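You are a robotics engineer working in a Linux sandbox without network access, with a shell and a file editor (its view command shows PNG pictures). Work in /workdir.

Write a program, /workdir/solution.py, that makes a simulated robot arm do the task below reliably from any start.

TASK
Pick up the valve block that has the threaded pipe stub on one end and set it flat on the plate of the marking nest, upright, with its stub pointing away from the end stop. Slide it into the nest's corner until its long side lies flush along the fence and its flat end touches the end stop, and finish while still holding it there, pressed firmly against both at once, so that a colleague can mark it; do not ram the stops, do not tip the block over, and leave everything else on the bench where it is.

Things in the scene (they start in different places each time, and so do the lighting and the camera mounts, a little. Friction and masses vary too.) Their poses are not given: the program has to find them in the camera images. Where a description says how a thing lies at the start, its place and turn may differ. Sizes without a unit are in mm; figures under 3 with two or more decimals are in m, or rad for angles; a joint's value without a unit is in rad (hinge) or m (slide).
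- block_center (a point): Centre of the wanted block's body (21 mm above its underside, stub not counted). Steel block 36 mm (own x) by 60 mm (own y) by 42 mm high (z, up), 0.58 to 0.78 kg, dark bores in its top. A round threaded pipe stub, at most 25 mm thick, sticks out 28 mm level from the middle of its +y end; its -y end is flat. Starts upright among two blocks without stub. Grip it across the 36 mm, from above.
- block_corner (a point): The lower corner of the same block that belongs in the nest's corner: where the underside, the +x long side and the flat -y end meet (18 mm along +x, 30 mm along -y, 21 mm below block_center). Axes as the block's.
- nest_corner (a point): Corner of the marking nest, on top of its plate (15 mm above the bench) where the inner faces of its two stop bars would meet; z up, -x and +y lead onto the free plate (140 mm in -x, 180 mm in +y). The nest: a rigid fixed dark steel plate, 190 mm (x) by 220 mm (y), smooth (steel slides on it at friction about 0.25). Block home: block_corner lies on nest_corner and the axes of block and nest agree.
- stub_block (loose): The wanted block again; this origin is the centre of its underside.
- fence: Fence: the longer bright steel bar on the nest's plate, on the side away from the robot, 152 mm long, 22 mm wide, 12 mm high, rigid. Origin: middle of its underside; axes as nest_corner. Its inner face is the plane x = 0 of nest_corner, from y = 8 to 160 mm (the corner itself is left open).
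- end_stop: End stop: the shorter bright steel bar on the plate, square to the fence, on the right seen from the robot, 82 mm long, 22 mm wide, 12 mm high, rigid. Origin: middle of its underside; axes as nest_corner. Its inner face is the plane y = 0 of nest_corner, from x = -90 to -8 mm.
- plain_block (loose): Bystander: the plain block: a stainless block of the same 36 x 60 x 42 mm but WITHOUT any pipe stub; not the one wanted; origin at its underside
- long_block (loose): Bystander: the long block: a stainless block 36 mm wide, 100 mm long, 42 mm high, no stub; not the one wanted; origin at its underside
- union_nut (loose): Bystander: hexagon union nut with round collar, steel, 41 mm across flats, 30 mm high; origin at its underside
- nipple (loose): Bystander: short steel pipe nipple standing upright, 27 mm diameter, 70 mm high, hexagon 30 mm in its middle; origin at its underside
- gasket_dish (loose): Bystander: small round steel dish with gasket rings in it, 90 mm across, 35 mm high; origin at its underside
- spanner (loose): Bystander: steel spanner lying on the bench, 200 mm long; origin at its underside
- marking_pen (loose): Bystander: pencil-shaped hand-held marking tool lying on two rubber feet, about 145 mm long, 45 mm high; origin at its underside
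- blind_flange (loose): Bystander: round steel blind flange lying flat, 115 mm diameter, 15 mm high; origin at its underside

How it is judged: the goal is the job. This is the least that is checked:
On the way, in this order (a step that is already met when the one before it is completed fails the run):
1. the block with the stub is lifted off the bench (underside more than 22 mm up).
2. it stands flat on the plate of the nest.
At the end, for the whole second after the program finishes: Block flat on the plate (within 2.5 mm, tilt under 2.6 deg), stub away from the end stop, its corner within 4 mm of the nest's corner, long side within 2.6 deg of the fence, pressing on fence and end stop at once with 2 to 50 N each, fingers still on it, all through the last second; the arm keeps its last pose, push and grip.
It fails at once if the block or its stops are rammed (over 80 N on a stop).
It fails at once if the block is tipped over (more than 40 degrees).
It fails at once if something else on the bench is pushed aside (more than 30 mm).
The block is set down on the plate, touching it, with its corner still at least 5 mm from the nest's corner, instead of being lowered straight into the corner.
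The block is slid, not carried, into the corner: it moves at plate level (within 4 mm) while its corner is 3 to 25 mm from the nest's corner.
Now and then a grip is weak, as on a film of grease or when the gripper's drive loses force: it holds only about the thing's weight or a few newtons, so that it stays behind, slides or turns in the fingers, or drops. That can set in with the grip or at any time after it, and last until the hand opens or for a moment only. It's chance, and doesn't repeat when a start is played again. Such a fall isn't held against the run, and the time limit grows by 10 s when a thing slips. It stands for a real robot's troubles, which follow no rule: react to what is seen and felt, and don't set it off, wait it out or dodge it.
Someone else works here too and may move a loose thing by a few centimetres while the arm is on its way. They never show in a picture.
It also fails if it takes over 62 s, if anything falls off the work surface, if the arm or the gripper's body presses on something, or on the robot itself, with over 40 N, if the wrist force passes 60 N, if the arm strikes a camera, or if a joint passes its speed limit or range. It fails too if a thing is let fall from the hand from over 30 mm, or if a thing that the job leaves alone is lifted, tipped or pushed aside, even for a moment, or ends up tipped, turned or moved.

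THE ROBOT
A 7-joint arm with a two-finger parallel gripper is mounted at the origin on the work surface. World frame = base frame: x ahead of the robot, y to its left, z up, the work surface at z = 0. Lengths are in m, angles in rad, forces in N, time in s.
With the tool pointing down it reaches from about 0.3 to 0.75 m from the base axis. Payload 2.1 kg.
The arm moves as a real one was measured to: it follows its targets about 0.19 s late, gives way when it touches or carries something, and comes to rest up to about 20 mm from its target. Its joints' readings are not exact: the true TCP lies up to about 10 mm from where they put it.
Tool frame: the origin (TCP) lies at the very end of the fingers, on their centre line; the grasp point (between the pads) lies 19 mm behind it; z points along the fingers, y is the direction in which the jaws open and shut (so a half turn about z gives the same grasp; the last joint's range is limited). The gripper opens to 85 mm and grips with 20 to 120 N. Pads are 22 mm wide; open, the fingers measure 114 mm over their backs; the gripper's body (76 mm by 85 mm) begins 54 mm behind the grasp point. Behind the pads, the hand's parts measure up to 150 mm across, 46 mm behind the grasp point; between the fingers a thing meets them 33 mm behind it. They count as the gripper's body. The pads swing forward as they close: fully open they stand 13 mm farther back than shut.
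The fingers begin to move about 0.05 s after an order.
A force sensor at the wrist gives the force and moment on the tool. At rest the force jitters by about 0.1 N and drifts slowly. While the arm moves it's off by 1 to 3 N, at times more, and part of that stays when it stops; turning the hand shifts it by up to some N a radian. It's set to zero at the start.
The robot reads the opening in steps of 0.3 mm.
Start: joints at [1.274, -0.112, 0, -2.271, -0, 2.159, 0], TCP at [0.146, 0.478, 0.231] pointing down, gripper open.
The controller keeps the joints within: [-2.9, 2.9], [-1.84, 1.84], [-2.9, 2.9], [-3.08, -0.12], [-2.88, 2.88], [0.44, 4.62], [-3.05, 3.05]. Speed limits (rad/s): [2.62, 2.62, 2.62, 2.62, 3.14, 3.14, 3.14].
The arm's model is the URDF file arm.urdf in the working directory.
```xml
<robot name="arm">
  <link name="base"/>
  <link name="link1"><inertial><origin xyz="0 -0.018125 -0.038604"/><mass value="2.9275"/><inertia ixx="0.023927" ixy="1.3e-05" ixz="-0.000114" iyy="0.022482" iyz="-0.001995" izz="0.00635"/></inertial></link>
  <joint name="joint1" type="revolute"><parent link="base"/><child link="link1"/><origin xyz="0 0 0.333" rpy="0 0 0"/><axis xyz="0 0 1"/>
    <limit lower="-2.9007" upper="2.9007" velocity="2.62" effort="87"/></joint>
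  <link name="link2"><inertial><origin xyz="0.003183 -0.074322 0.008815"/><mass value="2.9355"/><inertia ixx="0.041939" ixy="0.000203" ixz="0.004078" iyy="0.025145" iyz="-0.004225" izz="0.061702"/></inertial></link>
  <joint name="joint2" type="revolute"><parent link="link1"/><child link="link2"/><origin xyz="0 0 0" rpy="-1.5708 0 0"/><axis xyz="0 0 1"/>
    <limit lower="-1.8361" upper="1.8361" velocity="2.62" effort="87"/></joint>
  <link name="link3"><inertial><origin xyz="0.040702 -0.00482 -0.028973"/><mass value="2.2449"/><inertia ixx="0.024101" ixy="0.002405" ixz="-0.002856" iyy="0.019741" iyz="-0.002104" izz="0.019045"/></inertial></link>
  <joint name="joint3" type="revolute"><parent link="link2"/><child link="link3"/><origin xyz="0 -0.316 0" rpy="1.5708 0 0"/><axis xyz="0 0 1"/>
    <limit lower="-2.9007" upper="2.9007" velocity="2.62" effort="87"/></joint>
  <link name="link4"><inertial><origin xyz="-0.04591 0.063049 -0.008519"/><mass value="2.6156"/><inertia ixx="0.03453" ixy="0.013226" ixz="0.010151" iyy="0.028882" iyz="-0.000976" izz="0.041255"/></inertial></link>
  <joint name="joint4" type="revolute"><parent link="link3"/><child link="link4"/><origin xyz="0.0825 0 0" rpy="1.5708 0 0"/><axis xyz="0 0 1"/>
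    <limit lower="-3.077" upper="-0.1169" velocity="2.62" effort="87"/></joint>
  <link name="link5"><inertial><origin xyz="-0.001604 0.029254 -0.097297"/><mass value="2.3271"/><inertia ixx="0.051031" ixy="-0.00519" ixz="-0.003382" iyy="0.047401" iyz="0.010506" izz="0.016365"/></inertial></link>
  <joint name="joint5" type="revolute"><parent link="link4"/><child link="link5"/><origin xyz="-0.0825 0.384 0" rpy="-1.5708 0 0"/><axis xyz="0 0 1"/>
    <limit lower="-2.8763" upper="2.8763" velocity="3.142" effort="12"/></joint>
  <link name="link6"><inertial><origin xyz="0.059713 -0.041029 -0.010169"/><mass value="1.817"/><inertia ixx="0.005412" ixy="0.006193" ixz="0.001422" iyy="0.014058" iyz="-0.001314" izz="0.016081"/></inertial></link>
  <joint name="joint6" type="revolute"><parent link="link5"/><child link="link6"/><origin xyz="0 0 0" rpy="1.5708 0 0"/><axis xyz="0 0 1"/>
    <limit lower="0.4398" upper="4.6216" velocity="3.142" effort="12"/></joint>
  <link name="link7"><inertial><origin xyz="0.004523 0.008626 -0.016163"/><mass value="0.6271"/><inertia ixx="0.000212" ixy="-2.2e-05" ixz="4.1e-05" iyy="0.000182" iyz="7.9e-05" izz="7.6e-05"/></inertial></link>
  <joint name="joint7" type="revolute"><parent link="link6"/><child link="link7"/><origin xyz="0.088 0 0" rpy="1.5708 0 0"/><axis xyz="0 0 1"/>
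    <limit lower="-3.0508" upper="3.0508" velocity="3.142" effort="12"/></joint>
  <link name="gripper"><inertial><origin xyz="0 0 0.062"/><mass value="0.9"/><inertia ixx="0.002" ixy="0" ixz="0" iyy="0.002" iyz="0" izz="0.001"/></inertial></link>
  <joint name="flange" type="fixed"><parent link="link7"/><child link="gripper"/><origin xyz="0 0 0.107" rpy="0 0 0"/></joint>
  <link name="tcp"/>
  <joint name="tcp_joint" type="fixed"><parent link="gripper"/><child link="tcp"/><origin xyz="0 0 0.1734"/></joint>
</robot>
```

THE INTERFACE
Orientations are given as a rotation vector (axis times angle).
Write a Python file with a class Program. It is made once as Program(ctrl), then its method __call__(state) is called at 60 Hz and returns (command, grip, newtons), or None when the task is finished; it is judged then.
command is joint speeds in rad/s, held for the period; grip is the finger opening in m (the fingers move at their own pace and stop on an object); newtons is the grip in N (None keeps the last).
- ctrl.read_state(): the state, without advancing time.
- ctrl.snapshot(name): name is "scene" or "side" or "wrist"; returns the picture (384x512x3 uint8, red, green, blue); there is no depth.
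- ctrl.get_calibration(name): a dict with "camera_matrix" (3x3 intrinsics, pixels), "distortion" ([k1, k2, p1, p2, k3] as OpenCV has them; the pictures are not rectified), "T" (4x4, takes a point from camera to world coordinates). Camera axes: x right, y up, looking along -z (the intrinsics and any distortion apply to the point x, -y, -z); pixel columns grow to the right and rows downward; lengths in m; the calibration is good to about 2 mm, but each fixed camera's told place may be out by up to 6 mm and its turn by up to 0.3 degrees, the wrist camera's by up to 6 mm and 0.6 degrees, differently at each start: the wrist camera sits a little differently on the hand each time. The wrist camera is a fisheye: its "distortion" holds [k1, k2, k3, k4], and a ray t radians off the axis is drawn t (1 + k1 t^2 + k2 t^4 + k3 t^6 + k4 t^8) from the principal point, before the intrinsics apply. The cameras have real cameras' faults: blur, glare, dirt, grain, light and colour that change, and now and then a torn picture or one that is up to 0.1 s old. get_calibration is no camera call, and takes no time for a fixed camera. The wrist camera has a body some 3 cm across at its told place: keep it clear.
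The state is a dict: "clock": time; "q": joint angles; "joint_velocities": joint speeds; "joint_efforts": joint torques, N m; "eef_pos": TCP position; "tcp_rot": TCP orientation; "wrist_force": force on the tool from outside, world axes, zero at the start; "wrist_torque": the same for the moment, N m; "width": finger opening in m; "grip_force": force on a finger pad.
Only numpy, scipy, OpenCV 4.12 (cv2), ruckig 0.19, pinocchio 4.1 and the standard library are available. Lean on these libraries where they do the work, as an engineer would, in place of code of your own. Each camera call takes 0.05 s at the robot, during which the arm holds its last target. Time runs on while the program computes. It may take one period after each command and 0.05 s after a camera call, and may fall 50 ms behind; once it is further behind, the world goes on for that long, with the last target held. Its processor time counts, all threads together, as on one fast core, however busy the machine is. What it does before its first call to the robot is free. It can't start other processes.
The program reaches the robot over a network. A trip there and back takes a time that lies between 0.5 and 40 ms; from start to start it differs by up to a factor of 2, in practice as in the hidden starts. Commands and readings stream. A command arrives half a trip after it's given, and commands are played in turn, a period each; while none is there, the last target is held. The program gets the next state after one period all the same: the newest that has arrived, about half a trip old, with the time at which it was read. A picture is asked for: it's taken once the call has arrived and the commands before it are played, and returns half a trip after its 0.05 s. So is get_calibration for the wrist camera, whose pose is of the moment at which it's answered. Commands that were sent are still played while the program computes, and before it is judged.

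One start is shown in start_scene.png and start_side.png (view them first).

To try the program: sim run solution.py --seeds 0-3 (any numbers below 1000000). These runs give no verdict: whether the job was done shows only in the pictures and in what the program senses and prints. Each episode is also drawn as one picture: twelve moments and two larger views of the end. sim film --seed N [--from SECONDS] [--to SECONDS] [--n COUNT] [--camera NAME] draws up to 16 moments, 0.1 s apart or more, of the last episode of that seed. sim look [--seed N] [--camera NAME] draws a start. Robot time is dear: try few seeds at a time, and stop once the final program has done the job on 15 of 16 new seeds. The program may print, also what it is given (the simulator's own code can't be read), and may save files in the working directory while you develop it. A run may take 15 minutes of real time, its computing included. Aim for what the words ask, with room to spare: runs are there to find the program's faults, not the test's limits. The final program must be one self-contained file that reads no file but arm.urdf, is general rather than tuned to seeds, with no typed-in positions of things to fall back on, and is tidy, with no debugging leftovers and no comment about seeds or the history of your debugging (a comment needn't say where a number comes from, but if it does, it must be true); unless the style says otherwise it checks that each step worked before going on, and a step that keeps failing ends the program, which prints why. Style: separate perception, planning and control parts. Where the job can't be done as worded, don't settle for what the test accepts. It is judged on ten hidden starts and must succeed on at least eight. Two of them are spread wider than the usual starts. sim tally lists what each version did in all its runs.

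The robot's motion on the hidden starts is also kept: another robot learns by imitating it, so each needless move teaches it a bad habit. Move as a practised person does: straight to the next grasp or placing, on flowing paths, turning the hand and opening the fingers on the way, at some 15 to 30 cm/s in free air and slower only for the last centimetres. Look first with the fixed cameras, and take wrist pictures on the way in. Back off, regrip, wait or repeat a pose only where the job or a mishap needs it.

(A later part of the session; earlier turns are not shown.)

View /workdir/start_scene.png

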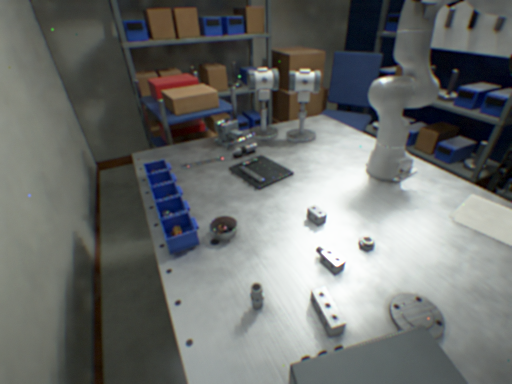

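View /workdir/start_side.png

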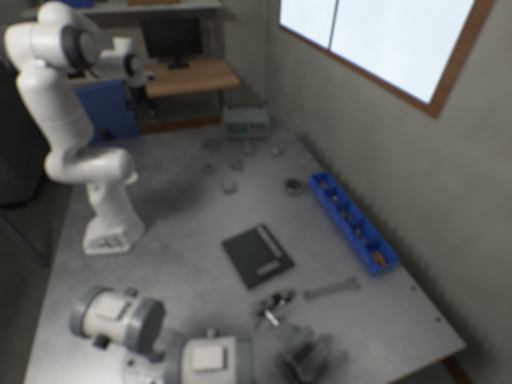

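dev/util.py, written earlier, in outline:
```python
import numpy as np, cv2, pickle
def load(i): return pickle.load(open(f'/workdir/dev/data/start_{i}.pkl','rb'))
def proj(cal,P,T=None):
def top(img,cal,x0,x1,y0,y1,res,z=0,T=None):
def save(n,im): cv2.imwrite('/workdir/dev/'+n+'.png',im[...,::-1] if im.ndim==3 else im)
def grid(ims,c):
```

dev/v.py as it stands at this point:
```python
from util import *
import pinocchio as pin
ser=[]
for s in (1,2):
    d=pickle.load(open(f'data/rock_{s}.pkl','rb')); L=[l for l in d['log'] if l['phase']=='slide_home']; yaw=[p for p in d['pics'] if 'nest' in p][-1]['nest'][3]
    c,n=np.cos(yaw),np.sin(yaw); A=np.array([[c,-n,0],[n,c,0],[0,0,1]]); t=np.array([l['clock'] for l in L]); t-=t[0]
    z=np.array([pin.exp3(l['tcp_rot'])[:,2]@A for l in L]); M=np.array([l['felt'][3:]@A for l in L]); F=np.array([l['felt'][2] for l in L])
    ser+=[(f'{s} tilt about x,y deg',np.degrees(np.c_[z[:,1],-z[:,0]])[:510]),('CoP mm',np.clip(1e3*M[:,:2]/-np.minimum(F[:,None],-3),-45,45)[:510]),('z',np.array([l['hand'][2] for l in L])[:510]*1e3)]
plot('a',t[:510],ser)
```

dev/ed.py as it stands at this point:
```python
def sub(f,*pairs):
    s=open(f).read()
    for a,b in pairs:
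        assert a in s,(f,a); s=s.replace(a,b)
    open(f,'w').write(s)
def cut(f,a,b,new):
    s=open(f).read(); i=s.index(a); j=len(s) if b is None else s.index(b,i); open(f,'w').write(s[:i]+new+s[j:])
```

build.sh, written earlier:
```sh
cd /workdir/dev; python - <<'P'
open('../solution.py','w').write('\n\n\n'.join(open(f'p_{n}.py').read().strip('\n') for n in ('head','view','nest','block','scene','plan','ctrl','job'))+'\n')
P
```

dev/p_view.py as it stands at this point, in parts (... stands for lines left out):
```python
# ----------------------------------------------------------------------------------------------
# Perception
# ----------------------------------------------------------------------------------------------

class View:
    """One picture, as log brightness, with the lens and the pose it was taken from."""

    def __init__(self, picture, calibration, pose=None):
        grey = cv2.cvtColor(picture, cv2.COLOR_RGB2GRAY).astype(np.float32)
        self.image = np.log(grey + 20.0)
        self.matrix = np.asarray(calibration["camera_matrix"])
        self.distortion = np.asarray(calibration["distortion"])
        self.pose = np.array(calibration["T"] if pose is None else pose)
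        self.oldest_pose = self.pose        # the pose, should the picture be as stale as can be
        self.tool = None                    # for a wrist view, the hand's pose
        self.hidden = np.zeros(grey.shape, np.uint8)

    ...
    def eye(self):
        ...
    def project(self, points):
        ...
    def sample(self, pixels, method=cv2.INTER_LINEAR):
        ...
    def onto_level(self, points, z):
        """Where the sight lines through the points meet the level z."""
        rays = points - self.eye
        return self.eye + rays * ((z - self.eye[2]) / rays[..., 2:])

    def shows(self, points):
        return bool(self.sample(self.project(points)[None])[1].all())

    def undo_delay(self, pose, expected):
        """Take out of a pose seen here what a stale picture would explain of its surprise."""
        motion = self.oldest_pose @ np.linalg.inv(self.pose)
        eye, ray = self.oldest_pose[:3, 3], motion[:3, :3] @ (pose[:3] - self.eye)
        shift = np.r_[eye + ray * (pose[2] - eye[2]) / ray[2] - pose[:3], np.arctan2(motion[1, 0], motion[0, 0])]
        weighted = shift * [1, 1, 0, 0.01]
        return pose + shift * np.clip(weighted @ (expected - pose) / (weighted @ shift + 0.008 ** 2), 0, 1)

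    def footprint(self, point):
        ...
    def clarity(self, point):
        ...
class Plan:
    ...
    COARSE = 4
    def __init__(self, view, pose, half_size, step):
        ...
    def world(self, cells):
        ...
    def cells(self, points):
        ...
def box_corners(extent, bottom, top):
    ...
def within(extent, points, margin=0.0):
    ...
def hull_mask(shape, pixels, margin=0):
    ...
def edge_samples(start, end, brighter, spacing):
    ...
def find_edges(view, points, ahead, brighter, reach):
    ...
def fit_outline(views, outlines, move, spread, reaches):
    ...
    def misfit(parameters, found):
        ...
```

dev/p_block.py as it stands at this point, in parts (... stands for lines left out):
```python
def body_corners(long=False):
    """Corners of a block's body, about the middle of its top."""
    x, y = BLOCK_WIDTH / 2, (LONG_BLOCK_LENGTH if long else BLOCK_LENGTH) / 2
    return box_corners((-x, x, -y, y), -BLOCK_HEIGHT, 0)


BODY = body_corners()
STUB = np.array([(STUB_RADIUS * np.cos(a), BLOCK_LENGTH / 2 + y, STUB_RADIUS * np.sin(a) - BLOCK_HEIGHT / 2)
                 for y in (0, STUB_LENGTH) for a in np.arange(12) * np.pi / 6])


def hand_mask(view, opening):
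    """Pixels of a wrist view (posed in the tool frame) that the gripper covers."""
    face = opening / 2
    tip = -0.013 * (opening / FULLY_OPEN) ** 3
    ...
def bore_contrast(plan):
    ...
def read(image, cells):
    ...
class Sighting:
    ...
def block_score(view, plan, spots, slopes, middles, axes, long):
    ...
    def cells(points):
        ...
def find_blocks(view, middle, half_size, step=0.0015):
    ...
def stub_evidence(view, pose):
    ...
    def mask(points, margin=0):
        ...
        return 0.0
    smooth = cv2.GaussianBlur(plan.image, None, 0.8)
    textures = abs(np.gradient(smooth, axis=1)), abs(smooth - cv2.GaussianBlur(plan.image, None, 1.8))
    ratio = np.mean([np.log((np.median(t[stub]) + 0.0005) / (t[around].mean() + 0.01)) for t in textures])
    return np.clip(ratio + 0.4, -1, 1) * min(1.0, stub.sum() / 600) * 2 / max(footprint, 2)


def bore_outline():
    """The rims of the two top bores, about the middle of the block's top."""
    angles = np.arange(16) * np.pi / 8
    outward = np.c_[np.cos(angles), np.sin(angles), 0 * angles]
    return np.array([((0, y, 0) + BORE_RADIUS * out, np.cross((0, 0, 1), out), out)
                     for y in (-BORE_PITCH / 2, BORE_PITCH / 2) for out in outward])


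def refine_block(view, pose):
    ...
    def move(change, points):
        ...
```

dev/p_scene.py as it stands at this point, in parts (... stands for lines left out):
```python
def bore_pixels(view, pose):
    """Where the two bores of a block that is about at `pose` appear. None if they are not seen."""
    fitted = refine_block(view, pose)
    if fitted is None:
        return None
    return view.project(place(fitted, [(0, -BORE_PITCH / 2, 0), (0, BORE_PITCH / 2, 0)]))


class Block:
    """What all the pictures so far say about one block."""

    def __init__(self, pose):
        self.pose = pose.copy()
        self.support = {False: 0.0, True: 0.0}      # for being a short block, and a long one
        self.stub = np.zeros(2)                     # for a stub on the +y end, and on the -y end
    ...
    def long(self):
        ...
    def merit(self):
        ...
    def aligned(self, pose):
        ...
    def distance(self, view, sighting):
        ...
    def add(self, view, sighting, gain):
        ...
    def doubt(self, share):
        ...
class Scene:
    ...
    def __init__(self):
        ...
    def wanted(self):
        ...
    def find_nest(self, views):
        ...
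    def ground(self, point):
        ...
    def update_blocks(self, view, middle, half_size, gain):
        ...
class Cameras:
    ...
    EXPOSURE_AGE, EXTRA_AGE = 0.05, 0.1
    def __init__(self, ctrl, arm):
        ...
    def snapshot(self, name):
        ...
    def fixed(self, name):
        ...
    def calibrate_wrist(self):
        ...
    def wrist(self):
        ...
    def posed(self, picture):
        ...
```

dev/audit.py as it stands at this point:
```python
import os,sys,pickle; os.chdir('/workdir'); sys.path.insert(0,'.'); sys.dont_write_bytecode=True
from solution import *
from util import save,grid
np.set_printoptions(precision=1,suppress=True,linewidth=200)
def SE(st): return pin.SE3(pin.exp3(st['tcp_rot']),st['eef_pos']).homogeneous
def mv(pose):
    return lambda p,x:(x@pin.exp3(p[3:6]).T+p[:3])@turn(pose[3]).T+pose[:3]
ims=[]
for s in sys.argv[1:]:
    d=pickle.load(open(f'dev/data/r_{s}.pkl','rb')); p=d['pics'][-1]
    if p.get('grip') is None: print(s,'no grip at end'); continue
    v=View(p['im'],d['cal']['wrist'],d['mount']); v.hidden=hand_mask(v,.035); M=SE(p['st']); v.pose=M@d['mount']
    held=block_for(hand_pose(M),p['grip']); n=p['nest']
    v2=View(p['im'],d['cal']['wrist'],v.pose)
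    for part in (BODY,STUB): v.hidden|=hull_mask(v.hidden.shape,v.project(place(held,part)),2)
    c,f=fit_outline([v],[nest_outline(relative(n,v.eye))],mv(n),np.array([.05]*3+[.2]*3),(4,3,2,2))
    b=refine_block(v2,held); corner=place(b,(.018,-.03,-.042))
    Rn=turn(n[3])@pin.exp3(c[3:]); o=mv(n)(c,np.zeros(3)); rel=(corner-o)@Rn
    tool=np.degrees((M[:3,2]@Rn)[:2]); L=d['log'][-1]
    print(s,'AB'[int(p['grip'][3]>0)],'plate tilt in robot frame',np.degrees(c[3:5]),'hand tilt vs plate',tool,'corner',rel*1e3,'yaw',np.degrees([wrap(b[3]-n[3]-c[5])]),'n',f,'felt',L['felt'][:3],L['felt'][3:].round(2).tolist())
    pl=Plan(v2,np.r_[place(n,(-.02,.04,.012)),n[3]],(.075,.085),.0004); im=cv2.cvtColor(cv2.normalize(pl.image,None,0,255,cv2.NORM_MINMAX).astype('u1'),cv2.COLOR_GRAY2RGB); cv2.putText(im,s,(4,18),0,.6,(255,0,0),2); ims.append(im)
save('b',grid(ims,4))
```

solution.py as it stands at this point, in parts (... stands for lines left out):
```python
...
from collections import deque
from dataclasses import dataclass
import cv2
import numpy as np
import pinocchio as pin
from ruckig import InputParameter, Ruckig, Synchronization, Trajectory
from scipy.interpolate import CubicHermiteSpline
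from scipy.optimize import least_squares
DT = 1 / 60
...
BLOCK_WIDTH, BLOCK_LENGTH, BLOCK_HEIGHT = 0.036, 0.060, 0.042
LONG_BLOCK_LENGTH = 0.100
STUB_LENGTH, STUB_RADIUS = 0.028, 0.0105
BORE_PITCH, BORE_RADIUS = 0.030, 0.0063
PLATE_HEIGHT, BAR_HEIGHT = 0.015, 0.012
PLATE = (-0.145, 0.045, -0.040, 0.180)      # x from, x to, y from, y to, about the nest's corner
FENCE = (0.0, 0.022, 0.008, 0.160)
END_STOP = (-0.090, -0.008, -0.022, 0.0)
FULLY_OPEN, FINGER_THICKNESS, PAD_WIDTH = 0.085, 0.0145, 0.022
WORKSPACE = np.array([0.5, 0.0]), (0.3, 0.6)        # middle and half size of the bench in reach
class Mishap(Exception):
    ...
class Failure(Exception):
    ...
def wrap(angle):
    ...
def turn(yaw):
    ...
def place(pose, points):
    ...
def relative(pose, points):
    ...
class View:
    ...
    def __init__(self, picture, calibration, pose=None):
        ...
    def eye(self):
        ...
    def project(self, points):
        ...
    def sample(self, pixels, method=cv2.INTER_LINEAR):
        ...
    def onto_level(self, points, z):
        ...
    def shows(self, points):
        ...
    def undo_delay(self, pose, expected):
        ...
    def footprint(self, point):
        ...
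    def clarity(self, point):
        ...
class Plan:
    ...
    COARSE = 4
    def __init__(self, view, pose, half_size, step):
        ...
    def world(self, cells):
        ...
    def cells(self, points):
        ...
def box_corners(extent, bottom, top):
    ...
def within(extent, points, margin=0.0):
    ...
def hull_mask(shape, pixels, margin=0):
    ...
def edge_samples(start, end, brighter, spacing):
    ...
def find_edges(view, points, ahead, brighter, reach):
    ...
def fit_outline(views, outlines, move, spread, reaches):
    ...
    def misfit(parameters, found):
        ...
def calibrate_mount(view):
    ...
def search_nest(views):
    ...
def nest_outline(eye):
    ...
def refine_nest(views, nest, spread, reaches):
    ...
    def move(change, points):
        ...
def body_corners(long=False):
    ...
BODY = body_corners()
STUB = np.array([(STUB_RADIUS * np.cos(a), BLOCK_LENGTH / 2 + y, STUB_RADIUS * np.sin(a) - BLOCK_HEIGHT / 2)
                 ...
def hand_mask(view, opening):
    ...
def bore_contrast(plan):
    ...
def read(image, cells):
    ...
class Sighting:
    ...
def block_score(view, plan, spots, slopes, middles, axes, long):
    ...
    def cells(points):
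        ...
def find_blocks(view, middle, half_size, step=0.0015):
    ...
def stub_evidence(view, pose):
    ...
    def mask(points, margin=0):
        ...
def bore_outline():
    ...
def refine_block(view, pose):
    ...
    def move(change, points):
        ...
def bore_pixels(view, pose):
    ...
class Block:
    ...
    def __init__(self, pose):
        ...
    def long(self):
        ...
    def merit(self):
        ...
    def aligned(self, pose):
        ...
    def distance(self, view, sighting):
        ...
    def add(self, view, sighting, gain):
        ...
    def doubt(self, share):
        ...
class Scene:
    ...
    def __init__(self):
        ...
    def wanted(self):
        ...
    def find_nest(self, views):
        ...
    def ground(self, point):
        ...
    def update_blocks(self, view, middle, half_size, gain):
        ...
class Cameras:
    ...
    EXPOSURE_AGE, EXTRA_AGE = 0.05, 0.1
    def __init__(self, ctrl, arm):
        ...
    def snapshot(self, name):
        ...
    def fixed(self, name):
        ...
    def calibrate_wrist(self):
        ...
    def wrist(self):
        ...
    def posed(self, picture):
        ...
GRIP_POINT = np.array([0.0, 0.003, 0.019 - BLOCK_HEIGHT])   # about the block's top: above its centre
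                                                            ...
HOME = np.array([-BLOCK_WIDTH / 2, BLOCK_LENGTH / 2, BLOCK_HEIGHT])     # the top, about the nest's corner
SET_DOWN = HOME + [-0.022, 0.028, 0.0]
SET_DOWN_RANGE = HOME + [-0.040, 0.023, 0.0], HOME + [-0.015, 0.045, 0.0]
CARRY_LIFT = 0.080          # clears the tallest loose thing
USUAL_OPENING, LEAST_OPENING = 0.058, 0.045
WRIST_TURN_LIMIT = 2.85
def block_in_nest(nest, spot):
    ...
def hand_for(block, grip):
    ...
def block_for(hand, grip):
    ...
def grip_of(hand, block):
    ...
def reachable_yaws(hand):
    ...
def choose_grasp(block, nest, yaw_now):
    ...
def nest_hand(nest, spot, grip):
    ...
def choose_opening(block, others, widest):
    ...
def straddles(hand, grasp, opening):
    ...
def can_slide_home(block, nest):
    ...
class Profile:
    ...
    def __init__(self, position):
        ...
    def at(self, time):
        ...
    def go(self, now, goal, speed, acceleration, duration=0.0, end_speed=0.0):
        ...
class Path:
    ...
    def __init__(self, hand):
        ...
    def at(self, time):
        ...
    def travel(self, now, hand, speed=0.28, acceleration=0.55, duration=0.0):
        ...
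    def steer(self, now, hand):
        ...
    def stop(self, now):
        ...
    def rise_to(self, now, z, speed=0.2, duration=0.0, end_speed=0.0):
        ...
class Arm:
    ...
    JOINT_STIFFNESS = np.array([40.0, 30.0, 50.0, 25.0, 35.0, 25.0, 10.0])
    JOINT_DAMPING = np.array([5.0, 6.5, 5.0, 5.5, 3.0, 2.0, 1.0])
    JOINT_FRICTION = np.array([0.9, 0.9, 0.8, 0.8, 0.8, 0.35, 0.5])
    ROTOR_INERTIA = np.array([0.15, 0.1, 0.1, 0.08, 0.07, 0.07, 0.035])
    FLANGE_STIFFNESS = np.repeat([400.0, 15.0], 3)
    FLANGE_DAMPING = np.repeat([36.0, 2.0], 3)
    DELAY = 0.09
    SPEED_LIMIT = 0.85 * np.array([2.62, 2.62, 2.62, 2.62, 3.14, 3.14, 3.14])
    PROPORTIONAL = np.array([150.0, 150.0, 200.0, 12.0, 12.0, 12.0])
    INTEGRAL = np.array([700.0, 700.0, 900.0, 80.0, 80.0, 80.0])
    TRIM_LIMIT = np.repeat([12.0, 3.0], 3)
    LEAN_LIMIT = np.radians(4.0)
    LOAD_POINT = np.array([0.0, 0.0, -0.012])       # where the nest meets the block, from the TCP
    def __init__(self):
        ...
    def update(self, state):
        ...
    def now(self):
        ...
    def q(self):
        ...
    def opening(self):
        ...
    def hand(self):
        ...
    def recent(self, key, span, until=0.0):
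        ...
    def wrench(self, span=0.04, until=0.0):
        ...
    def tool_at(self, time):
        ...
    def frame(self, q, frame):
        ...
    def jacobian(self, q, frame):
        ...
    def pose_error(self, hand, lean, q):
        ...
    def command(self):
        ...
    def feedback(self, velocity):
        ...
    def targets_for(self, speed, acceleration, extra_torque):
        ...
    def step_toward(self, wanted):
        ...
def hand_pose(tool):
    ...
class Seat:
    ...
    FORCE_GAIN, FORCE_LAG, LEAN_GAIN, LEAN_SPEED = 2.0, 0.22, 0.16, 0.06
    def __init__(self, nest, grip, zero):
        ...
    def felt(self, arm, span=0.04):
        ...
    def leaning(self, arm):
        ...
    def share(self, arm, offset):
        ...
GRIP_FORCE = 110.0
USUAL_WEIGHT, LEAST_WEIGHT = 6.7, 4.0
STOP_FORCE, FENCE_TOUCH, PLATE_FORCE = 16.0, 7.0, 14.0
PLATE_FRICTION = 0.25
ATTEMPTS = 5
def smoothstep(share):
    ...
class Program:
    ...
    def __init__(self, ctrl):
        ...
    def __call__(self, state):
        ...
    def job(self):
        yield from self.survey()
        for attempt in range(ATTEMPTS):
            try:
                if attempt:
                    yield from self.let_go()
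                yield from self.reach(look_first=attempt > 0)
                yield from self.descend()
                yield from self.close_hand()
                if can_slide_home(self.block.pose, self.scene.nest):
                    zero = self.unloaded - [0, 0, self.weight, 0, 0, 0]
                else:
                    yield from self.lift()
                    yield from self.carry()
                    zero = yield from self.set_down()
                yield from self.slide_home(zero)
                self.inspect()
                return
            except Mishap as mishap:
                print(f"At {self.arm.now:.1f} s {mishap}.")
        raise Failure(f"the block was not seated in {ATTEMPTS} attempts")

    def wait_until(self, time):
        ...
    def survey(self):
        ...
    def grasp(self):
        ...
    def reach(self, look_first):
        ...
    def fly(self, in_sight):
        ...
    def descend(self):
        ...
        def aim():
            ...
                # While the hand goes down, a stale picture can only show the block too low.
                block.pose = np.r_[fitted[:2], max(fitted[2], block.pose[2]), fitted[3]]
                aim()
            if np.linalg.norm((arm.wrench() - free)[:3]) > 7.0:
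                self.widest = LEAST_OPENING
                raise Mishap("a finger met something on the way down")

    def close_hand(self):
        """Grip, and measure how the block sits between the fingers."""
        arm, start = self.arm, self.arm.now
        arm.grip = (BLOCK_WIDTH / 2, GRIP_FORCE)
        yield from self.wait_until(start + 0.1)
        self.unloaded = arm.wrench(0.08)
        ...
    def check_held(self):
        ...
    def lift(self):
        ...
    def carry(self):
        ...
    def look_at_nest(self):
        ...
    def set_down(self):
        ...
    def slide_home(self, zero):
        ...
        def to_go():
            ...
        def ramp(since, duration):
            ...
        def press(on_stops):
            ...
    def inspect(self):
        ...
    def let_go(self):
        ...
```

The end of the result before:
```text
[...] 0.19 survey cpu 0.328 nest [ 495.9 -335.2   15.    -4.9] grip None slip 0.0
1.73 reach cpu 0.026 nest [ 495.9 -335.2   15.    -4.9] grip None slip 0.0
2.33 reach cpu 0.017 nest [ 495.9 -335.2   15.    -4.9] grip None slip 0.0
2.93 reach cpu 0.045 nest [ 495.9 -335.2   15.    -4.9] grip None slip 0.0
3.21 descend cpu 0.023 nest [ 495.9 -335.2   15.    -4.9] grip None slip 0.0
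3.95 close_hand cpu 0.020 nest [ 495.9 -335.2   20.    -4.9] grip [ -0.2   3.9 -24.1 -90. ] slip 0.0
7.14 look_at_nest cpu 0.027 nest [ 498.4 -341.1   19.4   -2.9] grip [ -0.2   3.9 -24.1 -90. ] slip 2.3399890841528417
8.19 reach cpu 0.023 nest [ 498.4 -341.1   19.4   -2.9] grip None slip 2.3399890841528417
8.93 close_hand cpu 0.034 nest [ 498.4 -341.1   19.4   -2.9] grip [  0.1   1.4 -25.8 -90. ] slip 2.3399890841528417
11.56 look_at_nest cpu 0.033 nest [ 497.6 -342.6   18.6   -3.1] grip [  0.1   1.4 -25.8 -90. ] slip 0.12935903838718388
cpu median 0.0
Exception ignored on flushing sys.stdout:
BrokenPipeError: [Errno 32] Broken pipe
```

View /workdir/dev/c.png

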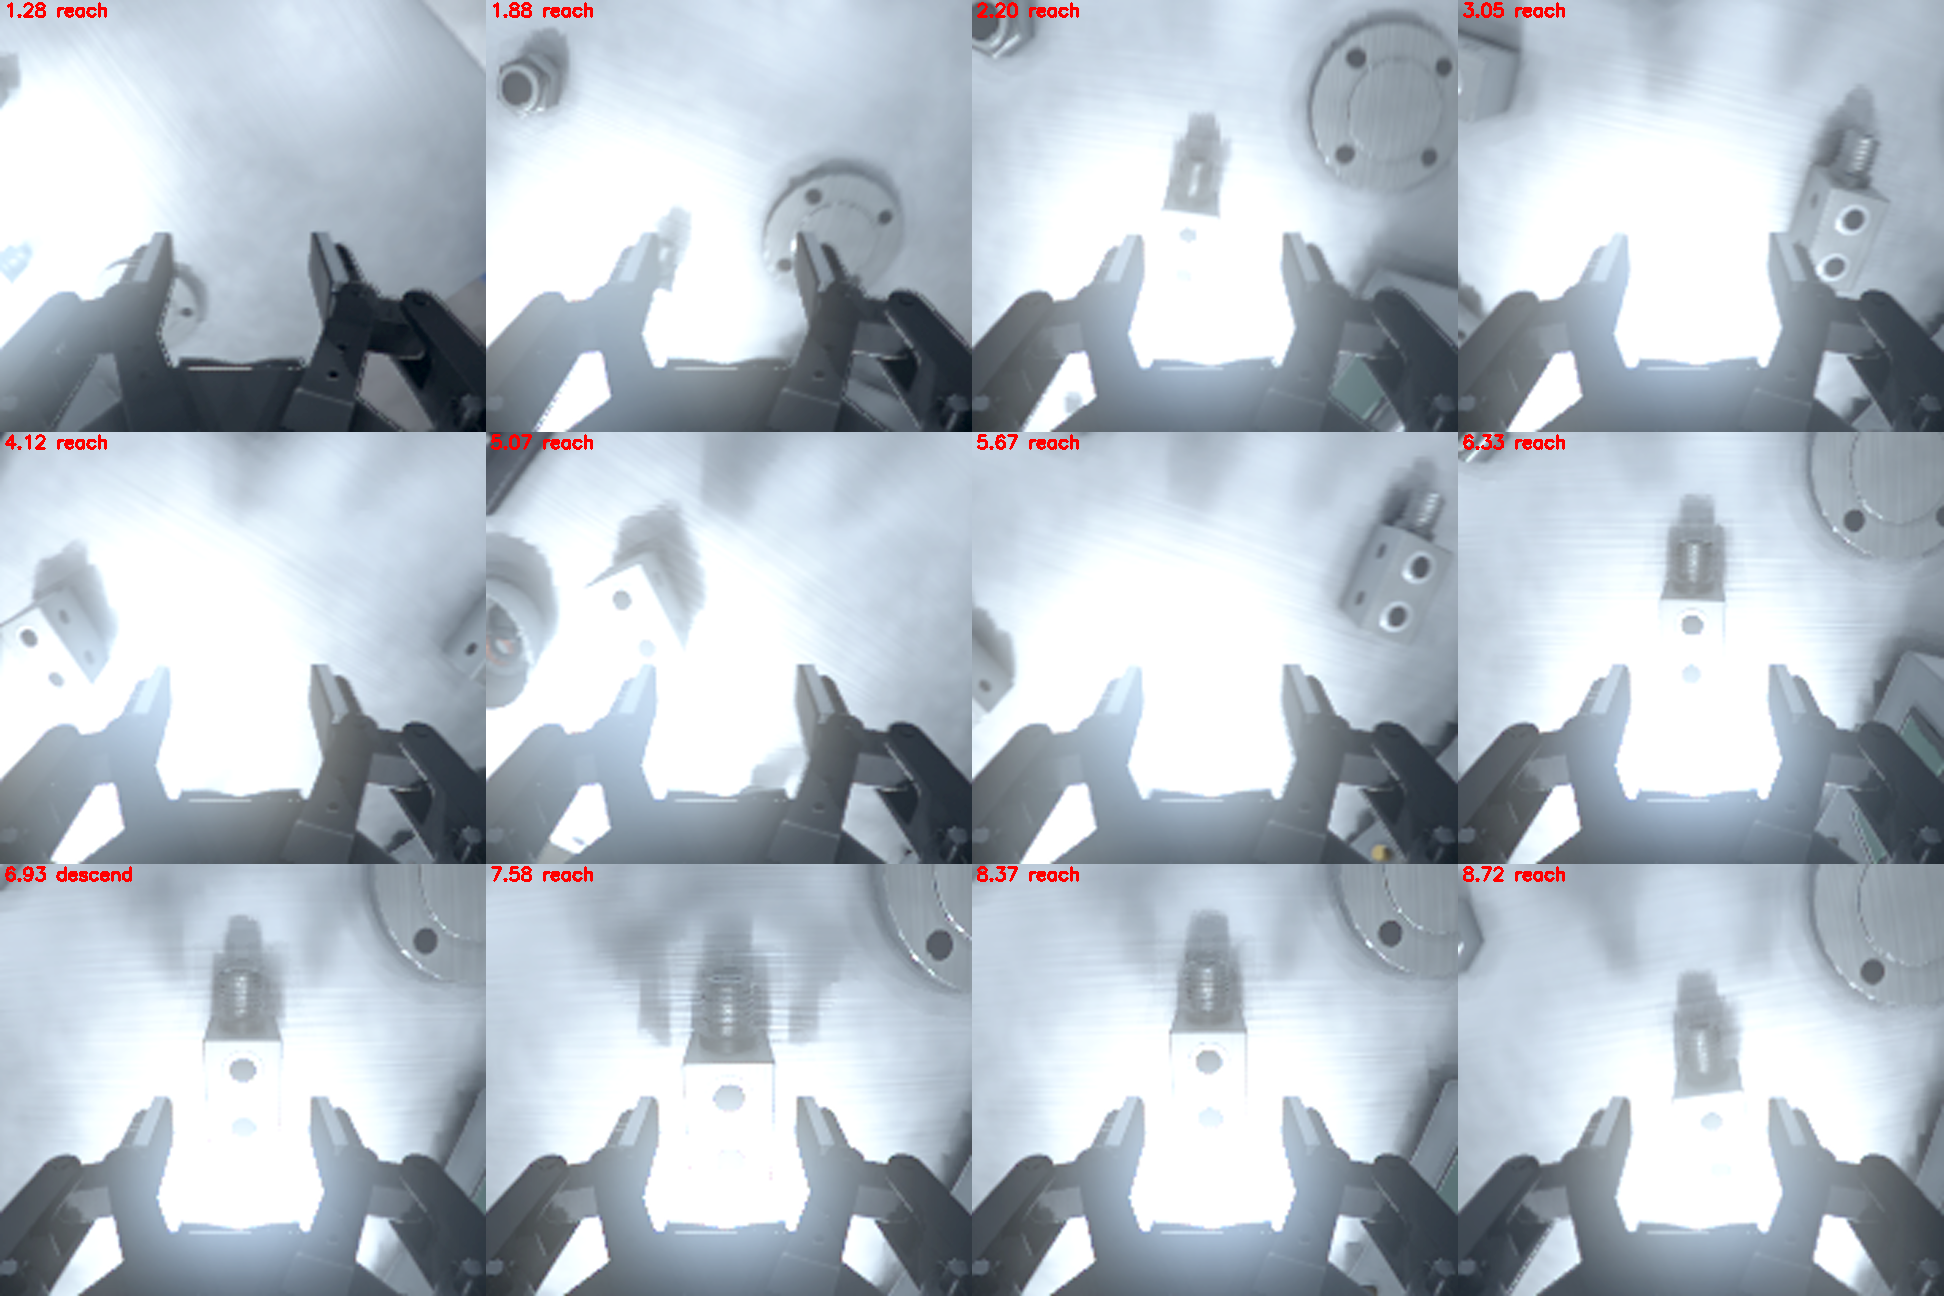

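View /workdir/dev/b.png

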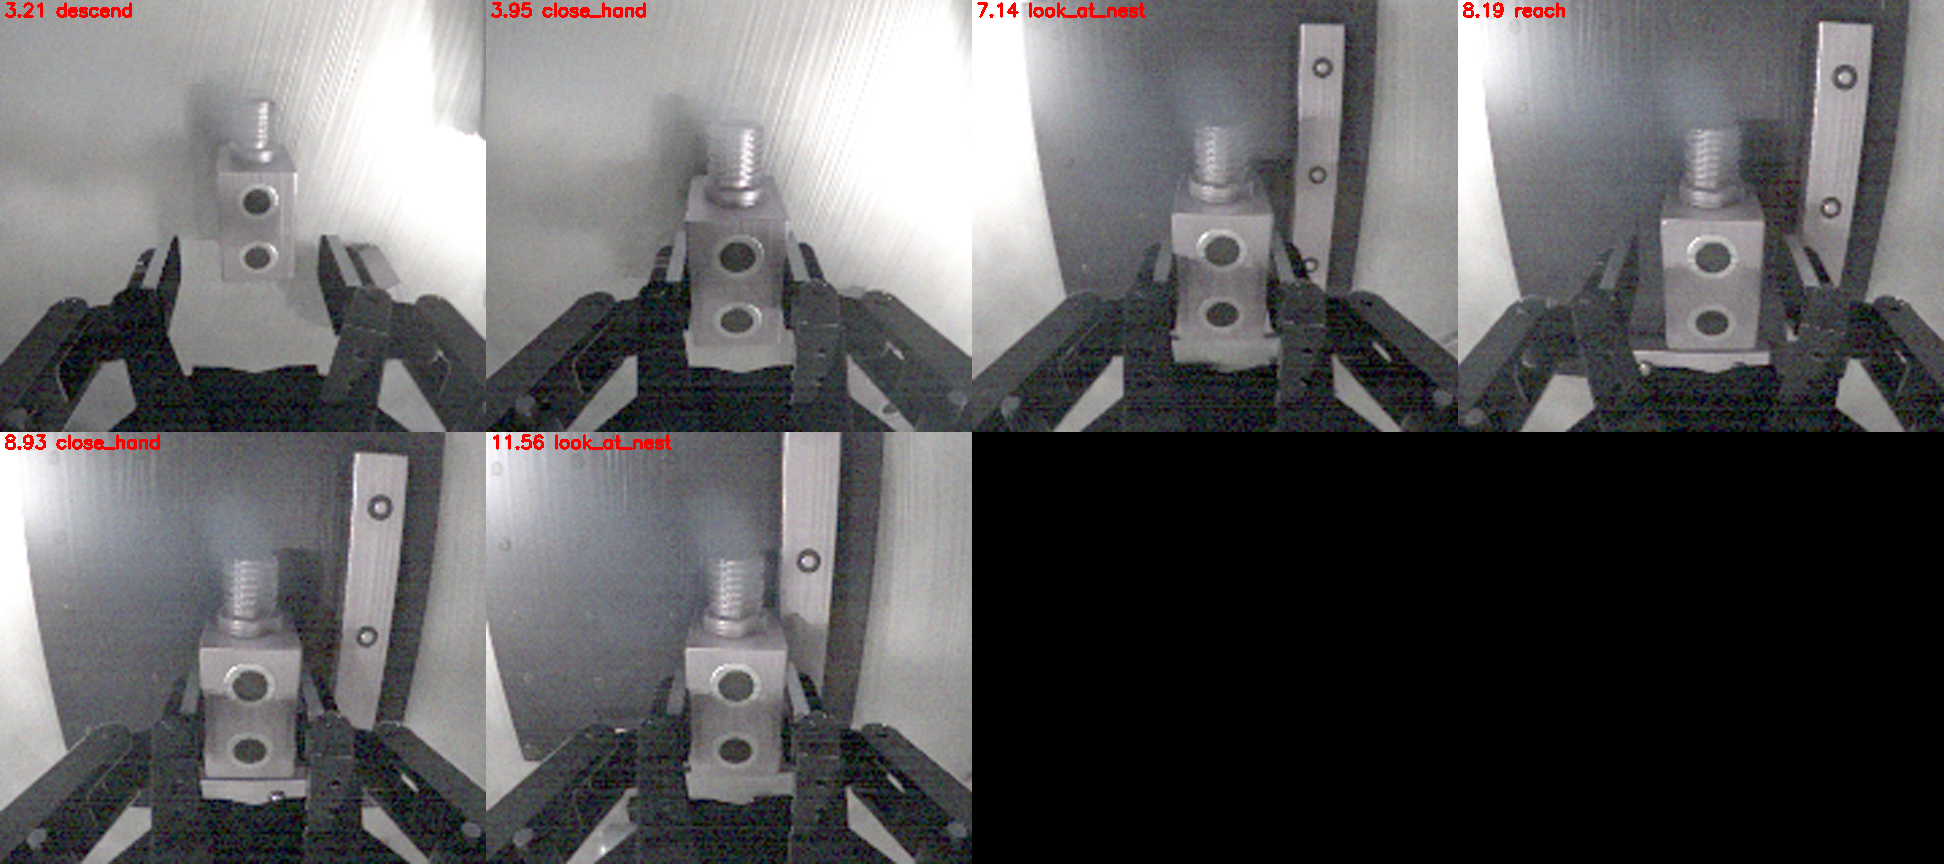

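```bash
cd /workdir/dev; cat > v.py <<'E'
from util import *
d=pickle.load(open('data/r_7.pkl','rb')); W=[p for p in d['pics'] if p['name']=='wrist']; ims=[]
for k in (2,3,8,9,10,12):
    im=W[k]['im'][150:270,206:306].astype('f4'); m=im.min(2); g=im.mean(2)
    print(k,W[k]['st']['clock'],np.sort(m[85:110,42:54].ravel())[[0,5,20,40,150]])
    f=np.log(m+20)+.15*np.exp((m-255)/10)
    ims.append(cv2.resize(np.vstack([np.clip((m-225)*8.5,0,255),cv2.normalize(np.maximum(f,5),None,0,255,cv2.NORM_MINMAX)]).astype('u1'),None,fx=3.2,fy=3.2,interpolation=cv2.INTER_CUBIC))
save('a',grid(ims,6))
E
python v.py
```

View /workdir/dev/a.png

```text
2 1.8833 [246. 255. 255. 255. 255.]
3 2.2 [255. 255. 255. 255. 255.]
8 6.3333 [255. 255. 255. 255. 255.]
9 6.9333 [255. 255. 255. 255. 255.]
10 7.5833 [231. 245. 250. 252. 255.]
12 8.725 [252. 255. 255. 255. 255.]
```

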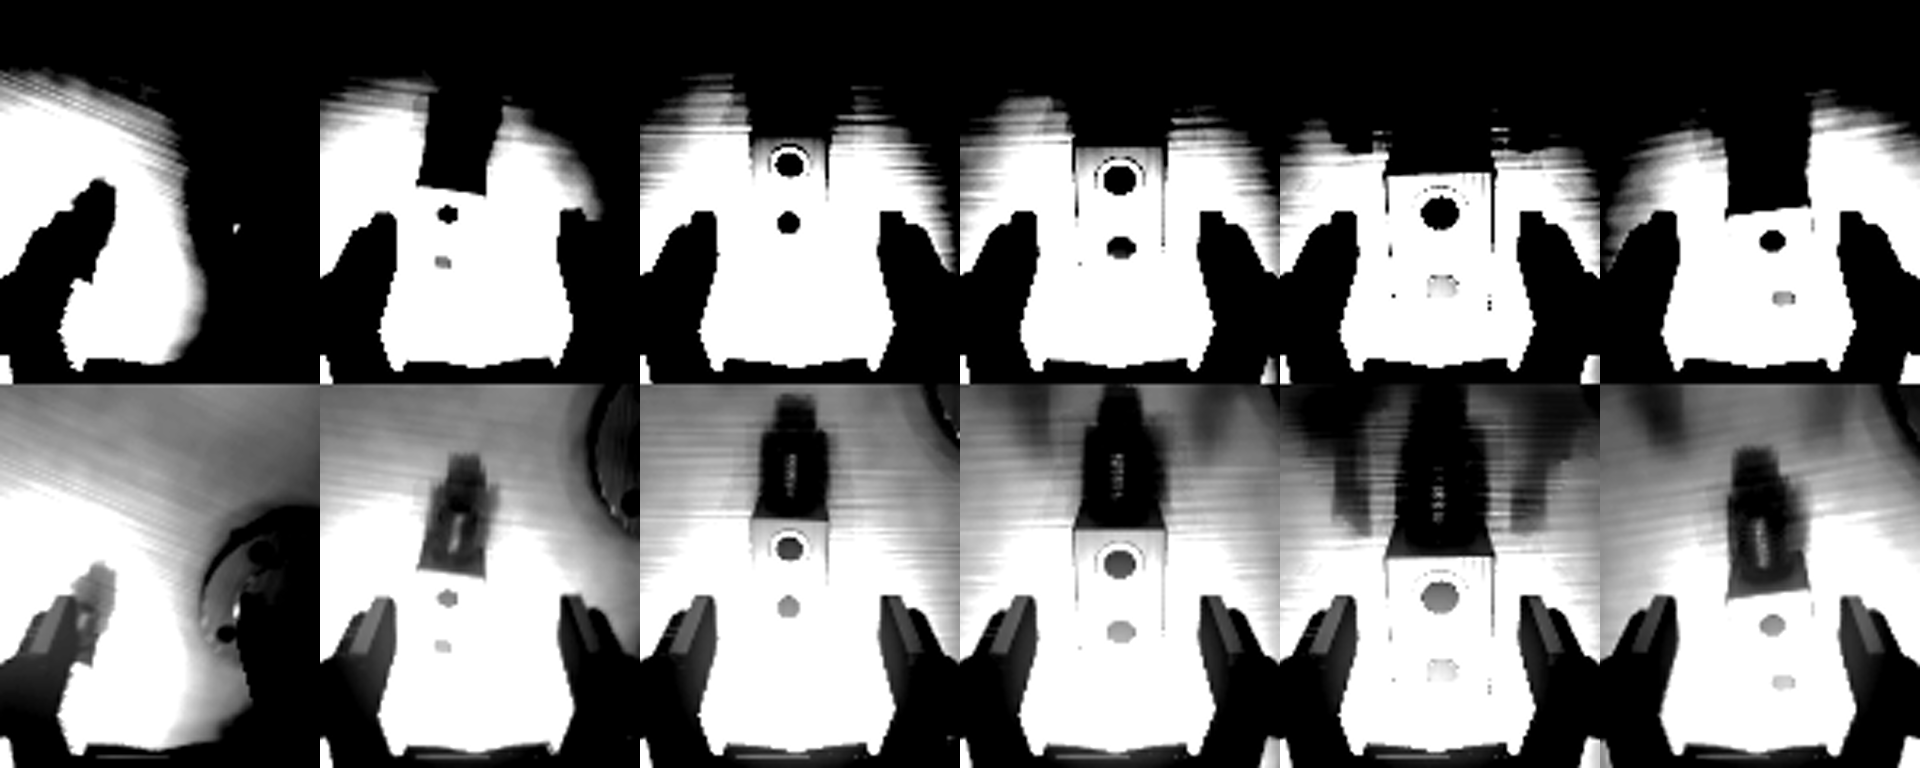

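```bash
cd /workdir/dev; python - <<'E'
from ed import *
sub('p_view.py',('''        self.image = np.log(grey + 20.0)
''','''        # Near white the scale is stretched, to keep what little detail glare leaves.
        red, green, blue = cv2.split(picture)
        headroom = 255 - np.minimum(np.minimum(red, green), blue).astype(np.float32)
        self.image = np.log(grey + 20.0) + 0.2 * np.exp(-headroom / 10)
'''),('''    def undo_delay(''','''    def dazzled(self, points):
        """Whether glare has turned the picture white at most of the points."""
        return np.median(self.sample(self.project(points)[None])[0]) > self.WHITE

    def undo_delay('''),('''from."""

    def __init__(self, picture''','''from."""

    WHITE = np.log(250 + 20.0) + 0.1

    def __init__(self, picture'''))
cut('p_block.py','def bore_outline(',None,'''def find_bore(view, centre):
    """Pixel of the middle of the top bore that is expected at `centre`. None if it isn't there."""
    angles = np.arange(16) * np.pi / 8
    outward = np.c_[np.cos(angles), np.sin(angles), 0 * angles]
    along, radius = np.cross((0, 0, 1), outward), BORE_RADIUS
    for reach in (3, 2):
        rim = centre + radius * outward
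        pixels, normal, weight = find_edges(view, rim, rim + 1e-3 * along, rim + 1e-3 * outward, reach)
        # Glare shrinks a bore, so its radius is fitted along with its place.
        slopes = np.stack([np.sum((view.project(rim + 1e-3 * step) - view.project(rim)) * normal, 1)
                           for step in ([1, 0, 0] + 0 * rim, [0, 1, 0] + 0 * rim, outward)], 1) / 1e-3
        offsets, trust = np.sum((pixels - view.project(rim)) * normal, 1), weight
        for _ in range(3):
            change = np.linalg.lstsq(trust[:, None] * slopes, trust * offsets, rcond=None)[0]
            misfit = abs(slopes @ change - offsets)
            trust = weight / (1 + (misfit / 0.6) ** 2)
        centre, radius = centre + np.r_[change[:2], 0], radius + change[2]
        if not 0.5 < radius / BORE_RADIUS < 1.25:
            return None
    return view.project(centre), centre) if np.sum((weight > 0.4) & (misfit < 0.55)) >= 13 else None
'''.replace("Pixel of the middle of the top bore that is expected at `centre`.","Middle of the top bore that is expected at `centre`, on the same level.").replace("view.project(centre), centre)","centre")+'''

def refine_block(view, pose, least_bores=2):
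    """Pose of a block's top from its bores. None if too few of them are found.

    The spacing of two bores also gives the height; one alone can only shift the pose.
    """
    expected = place(pose, BORES)
    found = [find_bore(view, centre) for centre in expected]
    shifts = [bore - centre for bore, centre in zip(found, expected) if bore is not None]
    if len(shifts) < least_bores:
        return None
    if len(shifts) == 1:
        return pose + np.r_[shifts[0], 0]
    axis = found[1] - found[0]
    middle = view.eye + (np.mean(found, 0) - view.eye) * BORE_PITCH / np.linalg.norm(axis)
    return np.r_[middle, pose[3] + wrap(np.arctan2(-axis[0], axis[1]) - pose[3])]
''')
sub('p_block.py',("BODY = body_corners()\n","BODY = body_corners()\nBORES = np.array([(0, -BORE_PITCH / 2, 0), (0, BORE_PITCH / 2, 0)])\n"))
cut('p_scene.py','def bore_pixels(','class Block:','''def bore_pixels(view, pose):
    """Where the bores of a block that is about at `pose` appear; NaN for one that isn't found."""
    found = [find_bore(view, centre) for centre in place(pose, BORES)]
    return np.array([np.full(2, np.nan) if bore is None else view.project(bore) for bore in found])


''')
E
sh build.sh; cat > replay.py <<'E'
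import os,sys,pickle,glob,time; os.chdir('/workdir'); sys.path.insert(0,'.'); sys.dont_write_bytecode=True
import solution as S
from solution import *
from util import save,grid
cv2.setNumThreads(1)
np.set_printoptions(precision=2,suppress=True,linewidth=200)
U=np.array([1e3,1e3,1e3,57.3])
def views(d):
    arm=Arm(); cam=Cameras(None,arm); cam.lens=d['cal']['wrist']; cam.mount=d['mount']; out=[]
    for p in d['pics']:
        if p['name']!='wrist': out.append((p,View(p['im'],d['cal'][p['name']]))); continue
        arm.states.clear()
        for l in d['log']:
            if l['clock']<p['st']['clock']: arm.update(l)
        arm.update(p['st']); out.append((p,cam.posed(p['im'])))
    return out
def runs(seeds=None):
    for s in seeds or sorted(int(f.split('_')[-1][:-4]) for f in glob.glob('dev/data/r_*.pkl')):
        yield s,pickle.load(open(f'dev/data/r_{s}.pkl','rb'))
def truth(d):
    for p in d['pics']:
        if p.get('grip') is not None: return [b[0] for b in p['blocks'] if b[3]][0]
    return np.array([.524,.415,.047,1.576])
if __name__=='__main__':
  for s,d in runs([int(a) for a in sys.argv[1:]]):
    T=truth(d); print('seed',s,T*U)
    for p,v in views(d)[3:]:
        if p['phase'] not in('reach','descend','close_hand'): break
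        B=find_blocks(v,T[:3],(.1,.1)); B=[b for b in B if np.linalg.norm(b.pose[:2]-T[:2])<.06]
        txt=''
        for b in B:
            pose=Block(T).aligned(b.pose); t=time.time(); r=refine_block(v,pose); t=time.time()-t
            txt+=f' | {"L" if b.long else "S"} {b.score:.2f} {((pose-T)*U).round(0)} fit {None if r is None else ((r-T)*U).round(1)} stub {stub_evidence(v,pose):.2f} {stub_evidence(v,pose+[0,0,0,np.pi]):.2f}'
        print('  %.2f %s fp %.1f'%(p['st']['clock'],p['phase'][:5],v.footprint(T[:3])*1e3),'DAZ'*int(v.dazzled(place(T,BODY[4:]*.7))),txt)
        if p['phase']=='close_hand': break
E
OMP_NUM_THREADS=1 python replay.py
```

```text
seed 0 [654.11 140.6   45.94  55.85]
  1.81 reach fp 2.6   | S 1.59 [29.  8.  0.  3.] fit [16.8 10.9 13.4  2.5] stub 0.67 -0.26
  2.41 reach fp 1.4   | S 1.56 [26. -5.  0.  3.] fit [24.9 -3.8  4.1  2. ] stub 1.00 -0.48
  3.01 reach fp 1.7 DAZ  | S 1.02 [ 1. -2.  0. -0.] fit [ 0.9 -0.8 -0.5 -0.9] stub 0.74 -0.74
  3.62 desce fp 1.4 DAZ  | L 0.87 [ 13. -12.   0.  -6.] fit None stub -0.55 -0.97
  4.42 close fp 1.3 DAZ  | S 1.63 [0. 0. 0. 1.] fit [ 0.2  0.   0.4 -0.3] stub 0.43 -0.67
seed 1 [ 591.64  390.89   50.36 -116.66]
  1.62 reach fp 4.4  
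  2.23 reach fp 2.6   | S 1.62 [4. 2. 0. 1.] fit [-2.   1.9  6.9  0.6] stub 0.31 -0.74
  2.86 reach fp 1.4   | S 1.69 [ 0. -2.  0. -1.] fit [ 1.2 -2.4 -3.2 -0.6] stub 0.77 -0.60
  3.41 reach fp 1.4   | S 1.67 [ 1. -2.  0.  0.] fit [ 0.6 -1.2 -0.1 -0.1] stub 0.72 -0.68
  4.44 close fp 1.2   | S 1.73 [1. 0. 0. 0.] fit [-0.1  0.1  0.3 -0. ] stub 0.57 -0.81
seed 2 [645.72 242.16  48.8   93.08]
  1.85 reach fp 4.4   | S 1.35 [-10.  15.   0.  -0.] fit [-18.1  16.3   6.5   0.4] stub 0.30 -0.12 | L 0.78 [ 43.  39.   0. -10.] fit None stub -0.46 -0.03
  2.45 reach fp 2.6   | S 0.84 [-41. -10.   0. -16.] fit None stub -1.00 -0.00
  3.14 reach fp 1.6   | S 1.36 [-3. -2.  0. -0.] fit [-0.6 -1.5 -4.8 -0.3] stub 0.78 -0.71 | S 0.81 [44. 20.  0. 21.] fit None stub -0.08 -0.16
  3.81 reach fp 1.5   | S 1.30 [ 1. -2.  0. -0.] fit [ 0.9 -0.5 -0.5  0.2] stub 0.97 -0.70
  4.86 close fp 1.3   | S 1.28 [ 1.  0.  0. -0.] fit [ 0.3 -0.1 -0.5  0.3] stub 0.94 -0.28
seed 3 [591.85 273.86  45.77  46.23]
  1.77 reach fp 2.6   | S 1.39 [ 28. -16.   0.   1.] fit [ 18.3 -14.1  10.4   1.1] stub 0.68 -0.39
  2.37 reach fp 1.6   | S 1.37 [22. -4.  0.  3.] fit [21.5 -3.6  1.9  2.9] stub 0.83 -0.76 | L 0.62 [-19.  20.   0. -34.] fit None stub -0.55 -0.59
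  3.20 reach fp 1.6   | S 1.54 [ 2. -2.  0.  1.] fit [ 1.2 -0.6 -2.7  0.3] stub 0.12 -1.00
  3.57 desce fp 1.5   | S 1.49 [ 1. -2.  0.  1.] fit [-1.9  1.  -7.3  0.1] stub 0.11 -1.00 | S 1.46 [-26.  51.   0. -74.] fit None stub 0.00 -0.60
  4.32 close fp 1.2   | S 1.52 [-1.  0.  0.  1.] fit [ 0.  -0.2  0.3  0. ] stub 0.27 -1.00
seed 4 [ 502.79  212.97   48.17 -137.95]
  1.55 reach fp 4.0   | S 1.35 [13.  5.  0.  1.] fit None stub 0.11 -0.31
  2.15 reach fp 2.5   | S 1.74 [5. 0. 0. 1.] fit [2.6 0.7 2.7 0.1] stub 0.00 -0.88
  2.94 reach fp 1.5   | S 1.77 [ 2. -3.  0. -1.] fit [ 1.2 -2.2  0.  -0.2] stub 0.80 -1.00
  3.22 desce fp 1.4   | S 1.78 [ 2. -2.  0. -1.] fit [ 0.7 -1.6  0.4  0.1] stub 0.78 -1.00
  3.98 close fp 1.2   | S 1.42 [ 0.  0.  0. -1.] fit [ 0.  -0.1 -0.4 -0.2] stub 0.36 -1.00
seed 5 [552.67 241.11  48.02 105.76]
  1.84 reach fp 3.7   | S 1.51 [8. 7. 0. 1.] fit [-3.8  9.5 10.6 -0.4] stub 0.37 -0.21
  2.44 reach fp 2.3   | S 0.98 [-28.   2.   0. -24.] fit None stub -0.65 -0.08
  3.05 reach fp 1.5   | S 1.69 [ 1. -1.  0.  2.] fit [ 0.9 -0.1 -0.3  0.8] stub 1.00 -0.85
  3.67 reach fp 1.5   | S 1.63 [ 0.  0.  0. -1.] fit [-0.2  0.3  1.1  0.4] stub 1.00 -0.75
  3.98 desce fp 1.4   | S 1.64 [ 0.  0.  0. -1.] fit [-0.4  0.4  0.8  0.6] stub 1.00 -0.69
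  4.73 close fp 1.3   | S 1.54 [ 0.  0.  0. -1.] fit [-0.2 -0.   0.1 -0.1] stub 1.00 0.00
seed 6 [587.01 256.65  47.02 196.35]
  1.73 reach fp 2.9   | S 1.68 [15.  5.  0.  3.] fit [6.  5.7 8.5 1.6] stub 0.27 -0.41
  2.33 reach fp 1.7   | S 1.32 [24. -6.  0.  4.] fit [23.1 -6.3  0.4  2.3] stub 0.61 -0.75
  2.93 reach fp 1.5   | S 1.46 [ 1. -2.  0.  1.] fit [ 0.3 -2.3 -0.1  0.1] stub 0.19 -0.62
  3.21 desce fp 1.4   | S 1.37 [ 2. -3.  0.  1.] fit [ 0.9 -1.6 -4.4 -0.1] stub 0.28 -0.44
  3.95 close fp 1.3   | S 1.60 [1. 0. 0. 1.] fit [ 0.2 -0.4  0.6  0.1] stub 0.78 -0.23
seed 7 [524.  415.   47.   90.3]
  1.28 reach fp 4.3 DAZ  | S 0.72 [20. -8.  0. -0.] fit None stub -0.07 -0.11
  1.88 reach fp 2.7  
  2.20 reach fp 2.0 DAZ  | S 0.87 [-51.   4.   0.  17.] fit None stub -0.89 -0.79 | S 0.79 [1. 2. 0. 3.] fit [-0.7  1.3  2.8  2.4] stub -0.55 -0.52
  3.05 reach fp 1.9   | S 1.52 [-4.  0.  0.  3.] fit None stub 0.63 0.00
  4.12 reach fp 2.9   | S 1.73 [ -2. -22.   0.   5.] fit [ -2.2 -17.5  -4.3   5.2] stub 0.46 -0.72
  5.07 reach fp 3.3   | S 1.78 [-6. -4.  0. -0.] fit [-7.1  3.7 -6.   1.1] stub 0.14 -0.51
  5.67 reach fp 1.7   | S 1.73 [-10.  12.   0.  -3.] fit [-9.4 11.1  0.7 -0.8] stub 0.62 -0.69
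  6.33 reach fp 1.7 DAZ  | S 1.01 [ 2. -1.  0. -0.] fit [-0.5 -0.2  3.9  0. ] stub -0.07 -0.69
  6.93 desce fp 1.5 DAZ  | S 1.01 [0. 0. 0. 2.] fit [-2.2 -0.2  4.1  0.8] stub -0.15 -0.73
  7.58 reach fp 1.3 DAZ  | S 0.91 [-53.  -5.   0. -13.] fit None stub -0.81 -0.86 | L 0.65 [-8. 11.  0. 11.] fit None stub -0.16 -0.65
  8.37 reach fp 1.5 DAZ  | L 0.89 [-18.   4.   0.  -6.] fit None stub -0.18 -0.77
  8.72 reach fp 1.7 DAZ  | L 0.69 [-11.   6.   0.  -8.] fit None stub 0.16 -0.64
  9.57 reach fp 2.0 DAZ  | S 0.83 [-54.  -4.   0. -20.] fit None stub -0.64 -0.75
  10.31 reach fp 2.5   | S 0.94 [-54.   3.   0. -15.] fit None stub -0.19 0.00
  10.53 reach fp 2.3  
  10.87 reach fp 2.1 DAZ  | S 0.85 [-51.   3.   0.  14.] fit None stub -0.41 -0.73 | S 0.69 [ 4. -2.  0.  2.] fit None stub -0.54 -0.42
  11.08 reach fp 2.0 DAZ  | L 0.67 [-10.   7.   0. -10.] fit None stub 0.18 -0.55
  11.54 reach fp 2.1 DAZ  | L 0.63 [-15.  -1.   0.   5.] fit None stub 0.32 -0.55
  12.16 reach fp 2.8  
  12.57 reach fp 2.8  
  12.85 reach fp 2.8
```

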